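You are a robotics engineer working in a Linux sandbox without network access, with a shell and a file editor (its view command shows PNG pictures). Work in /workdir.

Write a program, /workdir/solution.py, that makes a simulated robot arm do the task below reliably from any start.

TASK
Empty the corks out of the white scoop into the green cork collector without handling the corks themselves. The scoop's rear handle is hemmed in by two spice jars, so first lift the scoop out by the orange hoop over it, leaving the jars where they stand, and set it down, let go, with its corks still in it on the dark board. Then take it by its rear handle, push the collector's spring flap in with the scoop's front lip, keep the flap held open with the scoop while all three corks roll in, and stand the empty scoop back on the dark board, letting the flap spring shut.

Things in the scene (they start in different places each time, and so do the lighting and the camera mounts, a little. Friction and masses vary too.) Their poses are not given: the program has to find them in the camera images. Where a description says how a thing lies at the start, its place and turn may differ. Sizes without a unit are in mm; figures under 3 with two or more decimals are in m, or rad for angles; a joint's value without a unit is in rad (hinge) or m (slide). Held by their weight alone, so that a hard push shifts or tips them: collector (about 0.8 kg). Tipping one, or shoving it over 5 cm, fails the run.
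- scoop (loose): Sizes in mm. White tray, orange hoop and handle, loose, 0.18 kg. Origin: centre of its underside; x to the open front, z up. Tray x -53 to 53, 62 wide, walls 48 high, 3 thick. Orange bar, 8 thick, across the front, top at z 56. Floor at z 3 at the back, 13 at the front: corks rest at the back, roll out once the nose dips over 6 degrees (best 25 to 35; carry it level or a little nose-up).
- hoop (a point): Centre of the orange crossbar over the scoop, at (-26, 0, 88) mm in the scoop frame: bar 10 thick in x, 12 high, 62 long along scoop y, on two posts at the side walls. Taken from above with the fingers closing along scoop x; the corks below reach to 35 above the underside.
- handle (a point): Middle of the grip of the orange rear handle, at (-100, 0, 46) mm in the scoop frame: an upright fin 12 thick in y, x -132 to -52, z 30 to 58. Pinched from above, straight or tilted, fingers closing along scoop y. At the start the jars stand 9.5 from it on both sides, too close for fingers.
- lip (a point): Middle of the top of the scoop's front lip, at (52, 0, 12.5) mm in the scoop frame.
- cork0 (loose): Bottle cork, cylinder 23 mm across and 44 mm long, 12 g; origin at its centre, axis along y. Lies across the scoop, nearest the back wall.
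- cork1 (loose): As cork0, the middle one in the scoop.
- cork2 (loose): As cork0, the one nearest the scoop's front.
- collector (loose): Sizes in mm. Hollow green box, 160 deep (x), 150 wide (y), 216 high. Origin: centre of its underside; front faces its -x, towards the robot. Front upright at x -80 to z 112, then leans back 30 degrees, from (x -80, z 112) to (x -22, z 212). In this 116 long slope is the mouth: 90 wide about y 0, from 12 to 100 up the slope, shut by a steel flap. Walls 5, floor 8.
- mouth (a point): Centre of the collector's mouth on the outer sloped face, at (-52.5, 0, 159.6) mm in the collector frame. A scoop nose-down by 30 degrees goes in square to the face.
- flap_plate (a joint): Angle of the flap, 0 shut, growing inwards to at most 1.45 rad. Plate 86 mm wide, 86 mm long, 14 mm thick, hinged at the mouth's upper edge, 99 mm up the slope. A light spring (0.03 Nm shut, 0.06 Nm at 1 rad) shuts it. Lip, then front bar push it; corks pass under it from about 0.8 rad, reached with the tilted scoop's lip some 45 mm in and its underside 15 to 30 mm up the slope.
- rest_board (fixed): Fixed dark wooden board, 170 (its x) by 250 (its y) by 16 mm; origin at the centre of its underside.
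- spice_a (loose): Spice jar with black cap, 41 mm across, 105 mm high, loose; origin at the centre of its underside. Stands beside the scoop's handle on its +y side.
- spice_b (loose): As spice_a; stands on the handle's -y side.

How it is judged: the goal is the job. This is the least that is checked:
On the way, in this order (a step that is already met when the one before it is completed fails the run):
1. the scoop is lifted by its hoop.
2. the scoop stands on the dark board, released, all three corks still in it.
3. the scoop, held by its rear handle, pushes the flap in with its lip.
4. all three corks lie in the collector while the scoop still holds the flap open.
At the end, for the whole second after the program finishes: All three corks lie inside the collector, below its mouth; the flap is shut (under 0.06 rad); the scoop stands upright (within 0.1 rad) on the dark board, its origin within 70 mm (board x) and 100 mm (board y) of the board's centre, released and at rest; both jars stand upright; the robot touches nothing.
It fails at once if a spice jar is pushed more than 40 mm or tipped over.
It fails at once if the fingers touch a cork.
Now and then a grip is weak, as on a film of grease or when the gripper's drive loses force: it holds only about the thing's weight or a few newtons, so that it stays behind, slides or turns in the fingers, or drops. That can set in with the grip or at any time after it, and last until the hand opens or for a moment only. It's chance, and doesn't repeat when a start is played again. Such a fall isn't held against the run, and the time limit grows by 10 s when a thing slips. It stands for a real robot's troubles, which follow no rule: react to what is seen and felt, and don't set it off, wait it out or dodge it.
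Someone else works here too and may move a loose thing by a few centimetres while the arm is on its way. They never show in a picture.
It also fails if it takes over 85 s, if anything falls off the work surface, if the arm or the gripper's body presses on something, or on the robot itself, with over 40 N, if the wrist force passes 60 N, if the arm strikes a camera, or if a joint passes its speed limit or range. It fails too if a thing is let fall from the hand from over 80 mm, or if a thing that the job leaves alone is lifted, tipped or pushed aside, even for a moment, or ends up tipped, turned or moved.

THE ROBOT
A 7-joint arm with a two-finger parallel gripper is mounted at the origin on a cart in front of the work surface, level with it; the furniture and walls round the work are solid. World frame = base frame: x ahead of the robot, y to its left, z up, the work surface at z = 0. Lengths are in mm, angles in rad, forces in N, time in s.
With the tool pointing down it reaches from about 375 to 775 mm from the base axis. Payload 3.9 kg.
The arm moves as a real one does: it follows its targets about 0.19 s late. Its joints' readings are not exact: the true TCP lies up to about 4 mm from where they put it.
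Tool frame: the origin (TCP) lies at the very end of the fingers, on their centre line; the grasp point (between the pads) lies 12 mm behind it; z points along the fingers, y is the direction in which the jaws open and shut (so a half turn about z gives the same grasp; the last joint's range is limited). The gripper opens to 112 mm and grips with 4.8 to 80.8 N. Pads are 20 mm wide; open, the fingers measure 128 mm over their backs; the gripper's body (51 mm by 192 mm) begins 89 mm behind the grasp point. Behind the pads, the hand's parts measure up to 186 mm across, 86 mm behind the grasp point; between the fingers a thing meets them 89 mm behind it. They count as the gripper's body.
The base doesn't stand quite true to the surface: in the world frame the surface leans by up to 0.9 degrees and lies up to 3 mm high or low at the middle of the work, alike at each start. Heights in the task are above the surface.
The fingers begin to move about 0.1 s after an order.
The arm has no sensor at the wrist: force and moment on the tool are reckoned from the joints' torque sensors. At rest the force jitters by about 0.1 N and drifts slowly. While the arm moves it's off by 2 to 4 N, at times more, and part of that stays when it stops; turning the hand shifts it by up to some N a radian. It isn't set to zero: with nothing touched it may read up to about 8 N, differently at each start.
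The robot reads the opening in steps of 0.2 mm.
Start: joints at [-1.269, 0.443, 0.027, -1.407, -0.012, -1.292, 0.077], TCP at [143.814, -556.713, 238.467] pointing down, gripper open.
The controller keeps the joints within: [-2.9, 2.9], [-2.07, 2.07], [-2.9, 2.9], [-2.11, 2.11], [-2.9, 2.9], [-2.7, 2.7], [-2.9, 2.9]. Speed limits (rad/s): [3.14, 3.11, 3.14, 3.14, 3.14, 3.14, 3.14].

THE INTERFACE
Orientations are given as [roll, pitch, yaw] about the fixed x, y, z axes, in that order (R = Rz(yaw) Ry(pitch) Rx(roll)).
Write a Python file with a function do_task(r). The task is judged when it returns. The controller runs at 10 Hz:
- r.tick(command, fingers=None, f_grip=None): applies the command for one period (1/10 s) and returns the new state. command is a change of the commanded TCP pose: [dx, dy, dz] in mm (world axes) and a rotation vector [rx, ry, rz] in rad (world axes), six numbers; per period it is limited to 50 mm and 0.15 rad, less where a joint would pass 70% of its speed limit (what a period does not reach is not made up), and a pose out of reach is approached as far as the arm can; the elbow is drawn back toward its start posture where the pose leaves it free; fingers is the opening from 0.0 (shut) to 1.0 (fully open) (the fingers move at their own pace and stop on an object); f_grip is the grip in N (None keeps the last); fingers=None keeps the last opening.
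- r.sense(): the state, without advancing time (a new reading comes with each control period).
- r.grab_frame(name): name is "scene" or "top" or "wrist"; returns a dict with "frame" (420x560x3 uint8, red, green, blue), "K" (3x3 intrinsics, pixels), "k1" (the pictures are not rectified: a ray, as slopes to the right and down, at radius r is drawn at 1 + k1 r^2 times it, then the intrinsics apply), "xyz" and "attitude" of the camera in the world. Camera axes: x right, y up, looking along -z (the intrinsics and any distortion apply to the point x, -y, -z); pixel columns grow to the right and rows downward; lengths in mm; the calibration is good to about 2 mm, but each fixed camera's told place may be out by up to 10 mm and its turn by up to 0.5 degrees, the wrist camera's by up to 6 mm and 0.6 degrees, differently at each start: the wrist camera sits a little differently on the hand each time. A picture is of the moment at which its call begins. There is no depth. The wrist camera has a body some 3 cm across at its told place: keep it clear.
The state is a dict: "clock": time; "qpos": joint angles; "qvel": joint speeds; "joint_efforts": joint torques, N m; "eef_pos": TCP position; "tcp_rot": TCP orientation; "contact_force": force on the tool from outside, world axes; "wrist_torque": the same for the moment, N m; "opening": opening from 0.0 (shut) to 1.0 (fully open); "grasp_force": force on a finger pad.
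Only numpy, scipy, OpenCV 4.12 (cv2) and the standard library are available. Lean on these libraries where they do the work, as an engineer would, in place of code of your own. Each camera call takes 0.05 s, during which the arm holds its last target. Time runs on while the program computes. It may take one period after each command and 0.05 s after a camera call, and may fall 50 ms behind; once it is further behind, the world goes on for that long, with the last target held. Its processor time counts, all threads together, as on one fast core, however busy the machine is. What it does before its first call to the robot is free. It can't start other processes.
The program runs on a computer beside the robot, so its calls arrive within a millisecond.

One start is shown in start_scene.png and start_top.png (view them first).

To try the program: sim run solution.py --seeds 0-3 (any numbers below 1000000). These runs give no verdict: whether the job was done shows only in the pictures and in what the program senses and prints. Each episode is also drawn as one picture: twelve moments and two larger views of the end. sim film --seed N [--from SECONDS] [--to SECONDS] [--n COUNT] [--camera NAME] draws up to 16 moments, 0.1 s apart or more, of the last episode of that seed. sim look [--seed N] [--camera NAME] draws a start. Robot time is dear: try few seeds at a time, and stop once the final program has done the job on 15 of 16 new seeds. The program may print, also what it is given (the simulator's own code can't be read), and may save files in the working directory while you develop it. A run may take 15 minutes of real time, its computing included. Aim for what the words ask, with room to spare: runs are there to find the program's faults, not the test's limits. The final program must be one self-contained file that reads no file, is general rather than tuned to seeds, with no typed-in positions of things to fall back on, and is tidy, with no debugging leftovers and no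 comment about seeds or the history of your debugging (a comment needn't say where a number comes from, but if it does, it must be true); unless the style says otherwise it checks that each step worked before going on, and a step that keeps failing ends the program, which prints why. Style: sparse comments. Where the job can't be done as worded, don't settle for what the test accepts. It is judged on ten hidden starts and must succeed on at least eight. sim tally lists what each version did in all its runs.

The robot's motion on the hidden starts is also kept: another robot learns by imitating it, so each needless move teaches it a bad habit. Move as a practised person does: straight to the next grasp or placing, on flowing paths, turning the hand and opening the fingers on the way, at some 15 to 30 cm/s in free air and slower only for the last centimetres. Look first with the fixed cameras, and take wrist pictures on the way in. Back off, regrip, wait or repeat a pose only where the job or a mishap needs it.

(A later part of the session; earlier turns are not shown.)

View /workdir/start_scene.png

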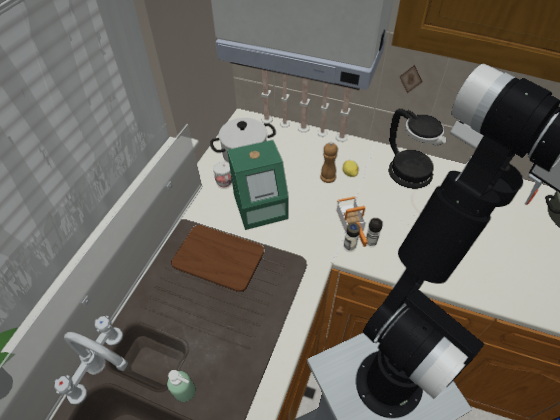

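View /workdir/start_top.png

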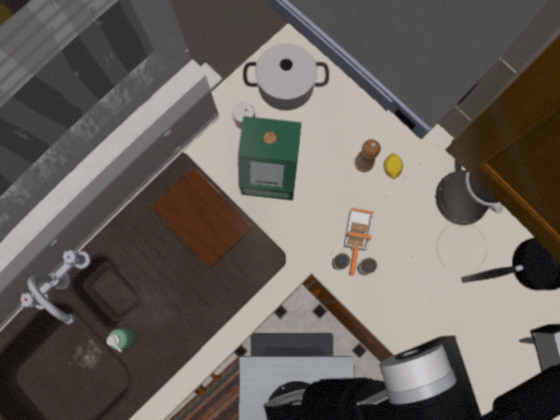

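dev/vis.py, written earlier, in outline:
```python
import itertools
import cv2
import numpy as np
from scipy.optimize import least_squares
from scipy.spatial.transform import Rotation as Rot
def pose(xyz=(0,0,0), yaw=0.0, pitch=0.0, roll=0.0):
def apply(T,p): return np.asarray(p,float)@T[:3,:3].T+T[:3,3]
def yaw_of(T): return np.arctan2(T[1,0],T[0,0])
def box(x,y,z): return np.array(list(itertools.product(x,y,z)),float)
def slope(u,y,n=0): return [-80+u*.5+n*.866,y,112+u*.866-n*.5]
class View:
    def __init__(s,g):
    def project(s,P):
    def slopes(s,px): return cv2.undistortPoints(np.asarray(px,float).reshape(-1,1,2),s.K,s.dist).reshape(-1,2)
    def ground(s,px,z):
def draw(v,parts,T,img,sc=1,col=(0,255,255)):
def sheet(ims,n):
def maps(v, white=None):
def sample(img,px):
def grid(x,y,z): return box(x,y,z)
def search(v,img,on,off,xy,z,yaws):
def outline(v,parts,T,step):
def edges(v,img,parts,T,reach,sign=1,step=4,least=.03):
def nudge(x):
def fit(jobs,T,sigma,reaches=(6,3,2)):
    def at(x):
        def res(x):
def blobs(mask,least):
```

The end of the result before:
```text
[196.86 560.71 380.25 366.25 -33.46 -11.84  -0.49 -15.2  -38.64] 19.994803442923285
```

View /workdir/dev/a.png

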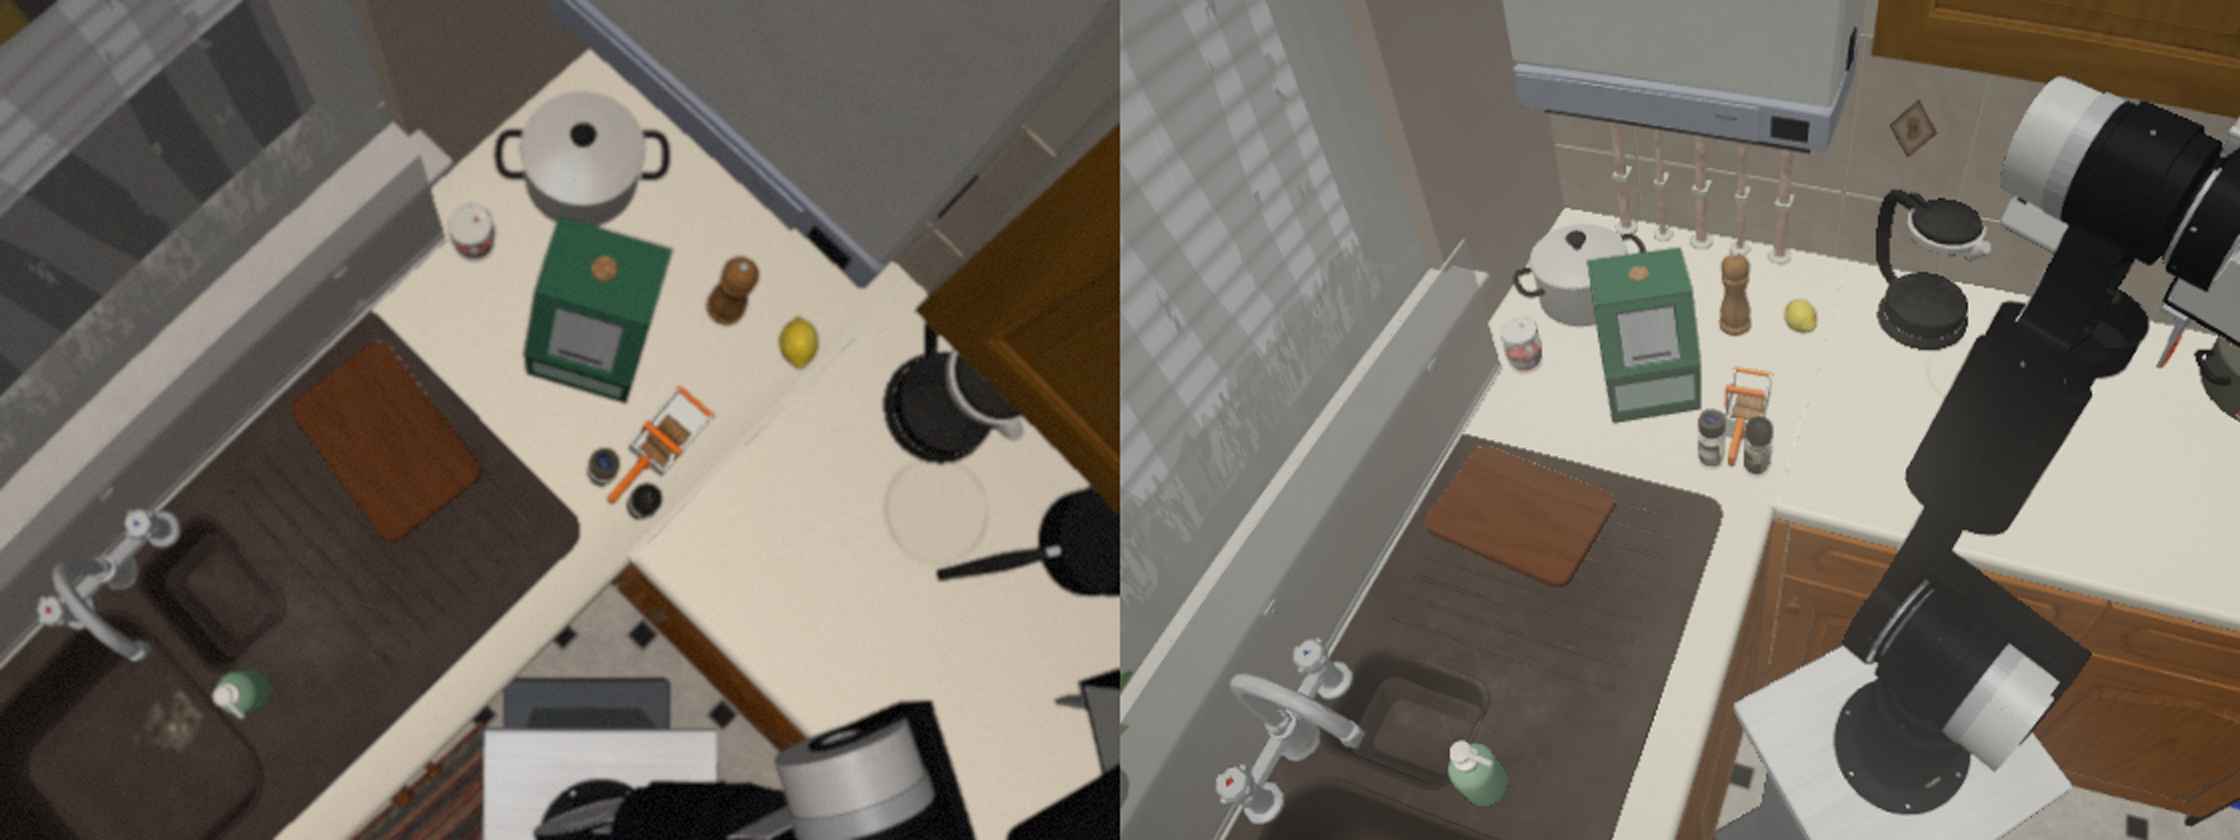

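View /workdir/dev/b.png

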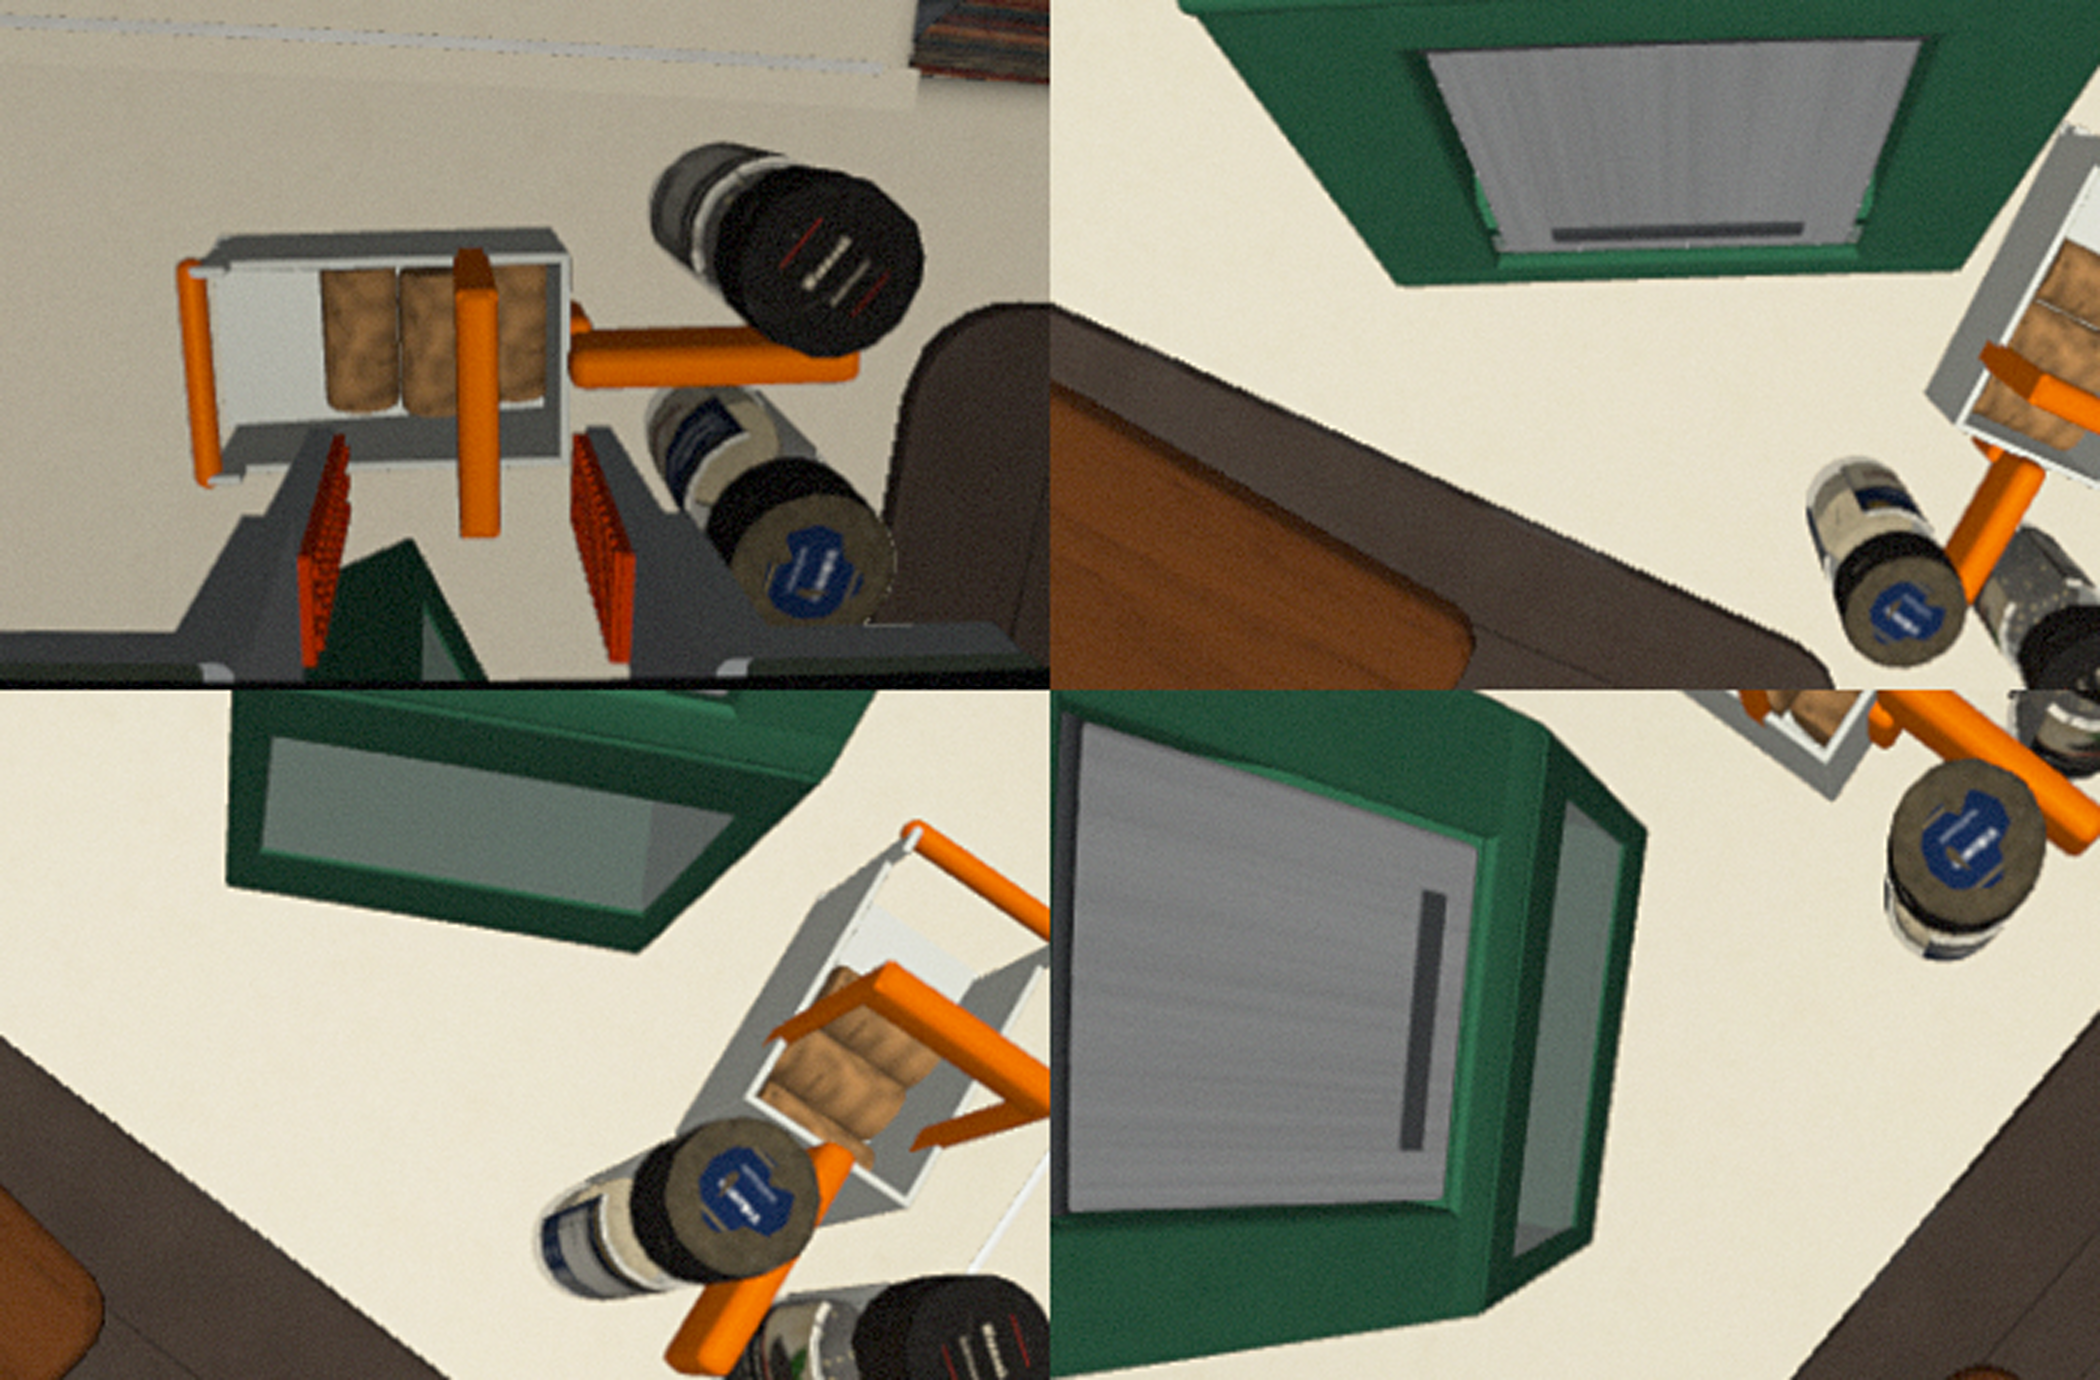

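```bash
cd /workdir; cat > dev/m.py <<'E'
import pickle,sys,time; sys.path.insert(0,'dev')
from vis import *
np.set_printoptions(precision=2,suppress=True,linewidth=200)
B,C,S,log,pics=pickle.load(open('dev/ex.pkl','rb'))
def tcp(s):
    a=s['tcp_rot']; return pose(s['eef_pos'],a[2],a[1],a[0])
for sg in itertools.product((1,-1),repeat=3):
  def fk(q,d):
    d=d.reshape(-1,3)
    return pose((0,0,0),q[0])@pose(d[0],pitch=q[1])@pose(d[1],sg[0]*q[2])@pose(d[2],pitch=-q[3])@pose(d[3],sg[1]*q[4])@pose(d[4],pitch=-q[5])@pose(d[5],sg[2]*q[6])@pose(d[6],np.pi)
  e=max(np.abs(fk(s['qpos'],np.zeros(21))[:3,:3]-tcp(s)[:3,:3]).max() for s,_ in log); print(sg,e)
  if e<.02:
    o=least_squares(lambda d:np.concatenate([fk(s['qpos'],d)[:3,3]-s['eef_pos'] for s,_ in log[::3]]+[d*1e-3]),np.zeros(21)); print(o.x.reshape(-1,3),np.abs(o.fun).max())
D=[pickle.load(open(f'dev/s{i}.pkl','rb')) for i in range(12)]
d=D[1]; a,b=View(d['top']),View(d['scene'])
for n,p,q in (('boiler R',(866,285),(1828,148)),('boiler Ltop',(552,8),(1515,70)),('cab',(922,305),(1875,55)),('splash',(418,132),(1465,240)),('mill',(742,268),(1737,255)),('kettle',(1012,425),(1985,245))):
    o=least_squares(lambda P:np.r_[a.project(P)-np.array(p)/2,b.project(P)-(np.array(q)-[1120,0])/2],[700,0,300]); print(n,o.x,o.fun)
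# pads
Hs=[];V=[]
for d in D:
    v=maps(View(d['wrist'])); v.T=inv(tcp(d['s']))@v.T; V.append(v)
def pads(p): return [box((-p[0],p[0]),(s*p[1],s*p[2]),(p[3],p[4])) for s in (1,-1)]
p=np.array([10,56,59,-1,-45.])
ims=[]
for v in V[:6]:
    im=cv2.resize(v.rgb,None,fx=3,fy=3); draw(v,pads(p),np.eye(4),im,3); ims.append(im[660:1020,360:1320])
cv2.imwrite('dev/a.png',sheet(ims,2))
E
python3 dev/m.py
```

View /workdir/dev/a.png

```text
(1, 1, 1) 8.881784197001252e-16
[[  0.    38.2  276.62]
 [ -0.    38.2  232.81]
 [  0.   -34.36 232.81]
 [ -0.01 -34.36 193.45]
 [  0.01 -23.15 193.45]
 [ -0.   -23.15 175.7 ]
 [ -0.     0.   175.7 ]] 0.2766181444573389
(1, 1, -1) 1.871670003803384
(1, -1, 1) 0.6070086469114204
(1, -1, -1) 1.8697790577324391
(-1, 1, 1) 0.6906530527261447
(-1, 1, -1) 1.8691049056504148
(-1, -1, 1) 0.8645782847705841
(-1, -1, -1) 1.9063291380926017
boiler R [ 658.29 -277.84  382.94] [ 1.49  0.95 -2.34 -0.05]
boiler Ltop [944.07  68.68 465.84] [-1.29 -0.63  1.93  0.19]
cab [ 579.42 -271.86  563.93] [ 2.    1.31 -3.25 -0.01]
splash [903.55 228.44 244.91] [ 3.16  1.43 -4.22 -0.41]
mill [ 759.15 -187.59  144.28] [ 1.61  0.95 -2.4  -0.1 ]
kettle [ 537.59 -522.2   193.46] [ 2.1   1.52 -3.24  0.03]
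```

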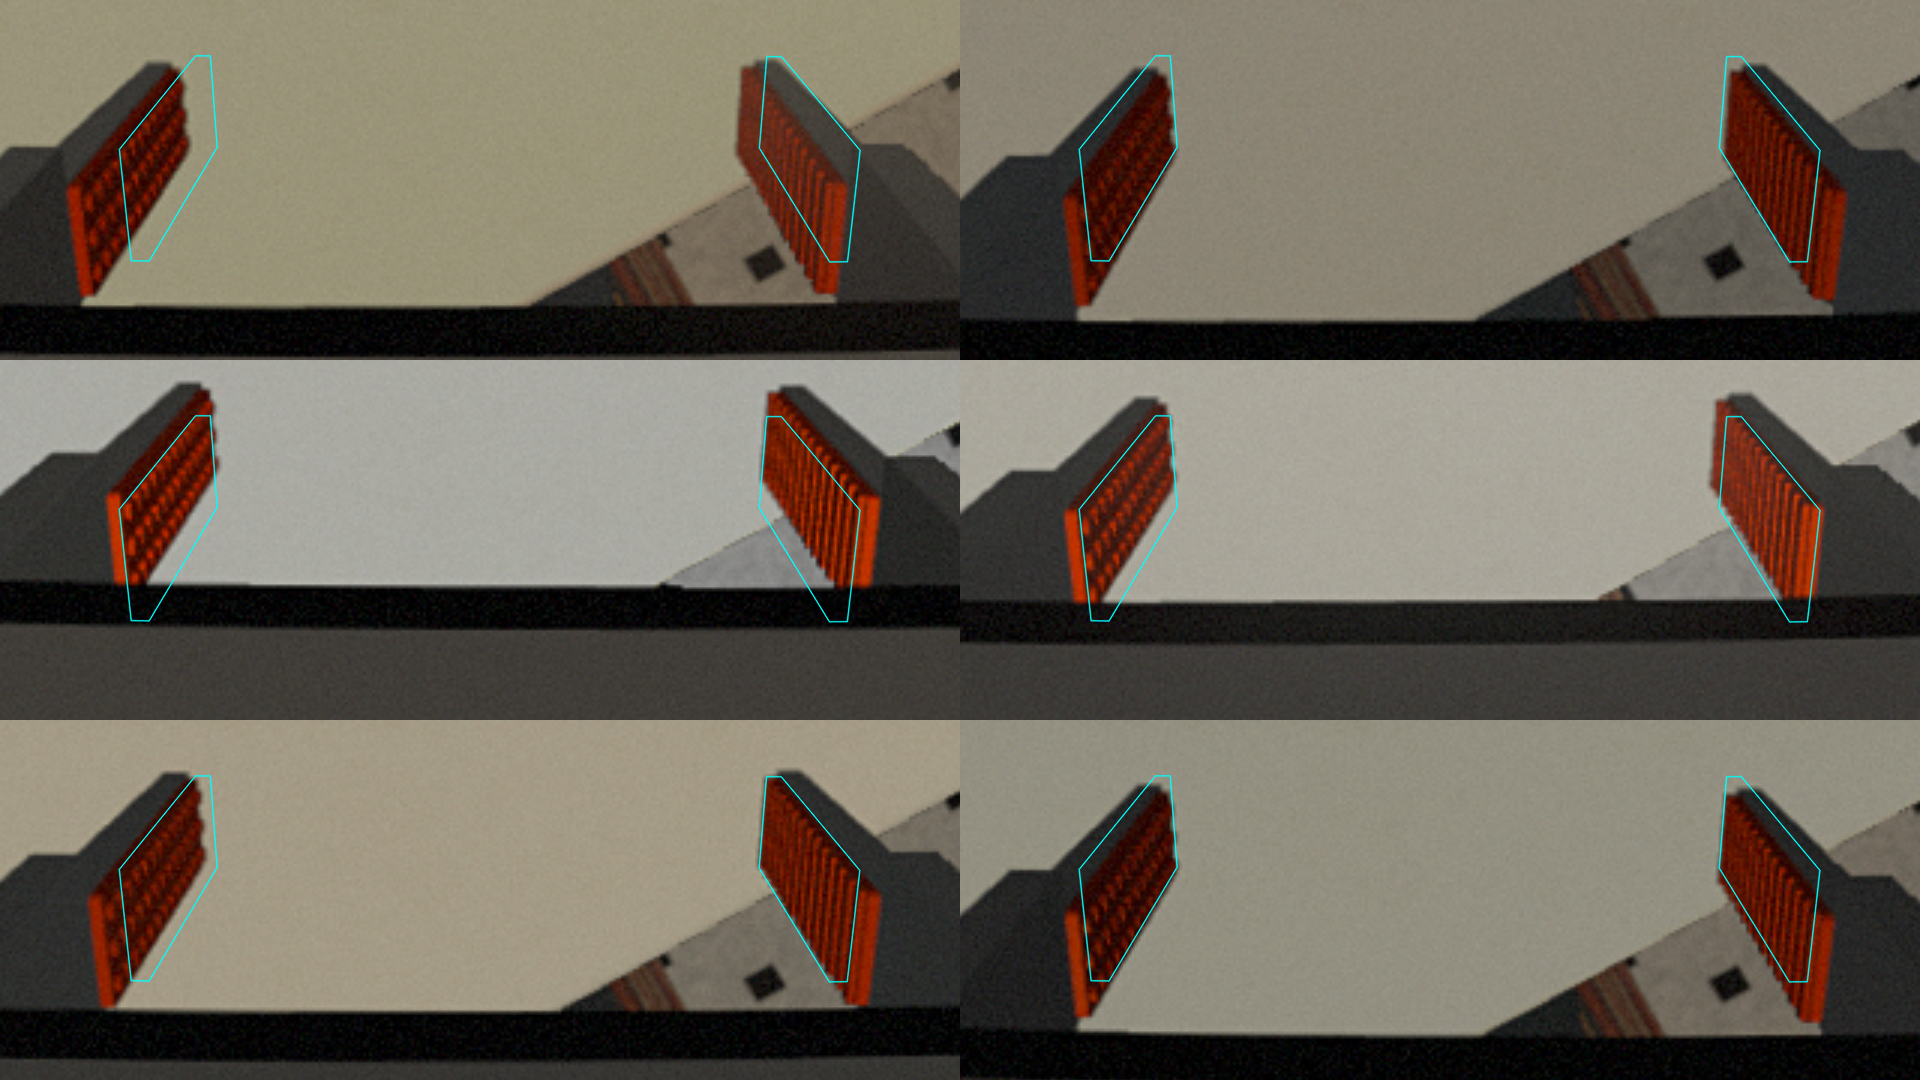

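```bash
cd /workdir; cat >> dev/vis.py <<'E'
def tcp(s):
    a=s['tcp_rot']; return pose(s['eef_pos'],a[2],a[1],a[0])
def chain(q):
    T=[pose((0,0,0),q[0])]
    for M in (pose((0,76.4,276.6),pitch=q[1]),pose((0,0,465.6),q[2]),pose((0,-68.7,0),pitch=-q[3]),pose((0,0,386.9),q[4]),pose((0,-46.3,0),pitch=-q[5]),pose((0,0,351.4),q[6]+np.pi)): T.append(T[-1]@M)
    return T
E
cat > dev/m.py <<'E'
import pickle,sys,time; sys.path.insert(0,'dev')
from vis import *
np.set_printoptions(precision=2,suppress=True,linewidth=200)
D=[pickle.load(open(f'dev/s{i}.pkl','rb')) for i in range(12)]
B,C,S,log,pics=pickle.load(open('dev/ex.pkl','rb'))
print(max(np.abs(chain(s['qpos'])[-1]-tcp(s)).max() for s,_ in log))
ims=[]
u=np.array([.636,.771,0]); n=np.array([-.771,.636,0]); c=np.array([579,-272,564.])
for d in (D[0],D[4],D[7]):
  for k in ('top','scene'):
    v=View(d[k]); im=cv2.resize(v.rgb,None,fx=3,fy=3,interpolation=cv2.INTER_CUBIC)
    draw(v,[np.array([c,c-300*u,c-300*u+[0,0,300],c+[0,0,300]])],np.eye(4),im,3)
    ims.append(im[:900,980:])
cv2.imwrite('dev/a.png',sheet(ims[::2]+ims[1::2],3))
V=[]
for d in D:
    v=maps(View(d['wrist'])); v.T=inv(tcp(d['s']))@v.T; V.append(v)
def pads(p): return [box((-10,10),(s*p[0],s*p[1]),(p[2],p[3])) for s in (1,-1)]
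p=np.array([56,59,-1,-56.]); X=np.zeros((12,6)); sg=np.array([3,3,3,.005,.005,.005])
M=V[0].T
def P(p,x): return M@nudge(x)@inv(M)
for reach in (12,8,4,3,2,2):
    E=[]
    for v,x in zip(V,X):
        Q,N,q,_=edges(v,v.brown,pads(p),P(p,x),reach,least=.1)
        E.append((v,Q,N,q))
    def res(z):
        pp=z[:4]; XX=z[4:].reshape(12,6); out=[]
        for (v,Q,N,q),x in zip(E,XX):
            Q=Q.copy(); s=np.sign(Q[:,1]); Q[:,1]=s*(pp[0]+(abs(Q[:,1])-p[0])/(p[1]-p[0])*(pp[1]-pp[0])); Q[:,2]=pp[2]+(Q[:,2]-p[2])/(p[3]-p[2])*(pp[3]-pp[2])
            out.append(((v.project(apply(P(pp,x),Q))-q)*N).sum(1)); out.append(x/sg)
        return np.concatenate(out+[[(pp[0]-56)*3]])
    o=least_squares(res,np.r_[p,X.ravel()],loss='soft_l1',x_scale=np.r_[1,1,1,1,np.tile(sg,12)],max_nfev=10); p=o.x[:4]; X=o.x[4:].reshape(12,6); print(p,np.median(abs(o.fun)))
print(X*[1,1,1,57,57,57]); print(X.mean(0)*[1,1,1,57,57,57])
ims=[]
for v,x in list(zip(V,X))[:6]:
    im=cv2.resize(v.rgb,None,fx=3,fy=3); draw(v,pads(p),P(p,x),im,3); ims.append(im[660:1020,360:1320])
cv2.imwrite('dev/b.png',sheet(ims,2))
E
python3 dev/m.py; sim film --seed 0 --from 0 --to 4.5 --n 6 --camera top
```

View /workdir/dev/a.png

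View /workdir/dev/b.png

```text
0.040743645096398495
[ 57.15  58.35  -1.09 -55.8 ] 0.4582359942004717
[ 56.23  56.92  -3.02 -58.7 ] 0.30536810117361457
[ 56.11  56.84  -3.4  -58.92] 0.3220587871675522
[ 56.12  56.85  -3.33 -58.91] 0.31787532164689947
[ 56.12  56.86  -3.35 -58.9 ] 0.32995214402179174
[ 56.12  56.86  -3.36 -58.91] 0.3297621020806314
[[-3.14 -0.59 -0.66 -0.09 -0.57  0.13]
 [ 2.37  0.46 -1.23 -0.07 -0.57  0.01]
 [ 1.67 -7.36  0.54  0.02 -0.33  0.38]
 [ 0.19 -5.08  3.44 -0.03 -0.39 -0.04]
 [ 0.85 -2.76 -3.02 -0.11 -0.55  0.12]
 [ 0.38  1.07  1.06 -0.03 -0.09  0.43]
 [-1.7  -2.52 -2.03 -0.16 -0.25  0.03]
 [ 1.64 -1.66 -4.5  -0.08 -0.31  0.02]
 [ 1.97 -2.76 -1.95 -0.03 -0.17  0.23]
 [-1.71 -1.05 -1.57 -0.02 -0.26  0.59]
 [-2.7  -0.43  3.19 -0.04 -0.66  0.1 ]
 [ 0.68  1.09  2.61 -0.04  0.09  0.33]]
[ 0.04 -1.8  -0.34 -0.06 -0.34  0.19]
picture: /workdir/pics/part_0_0.png
```

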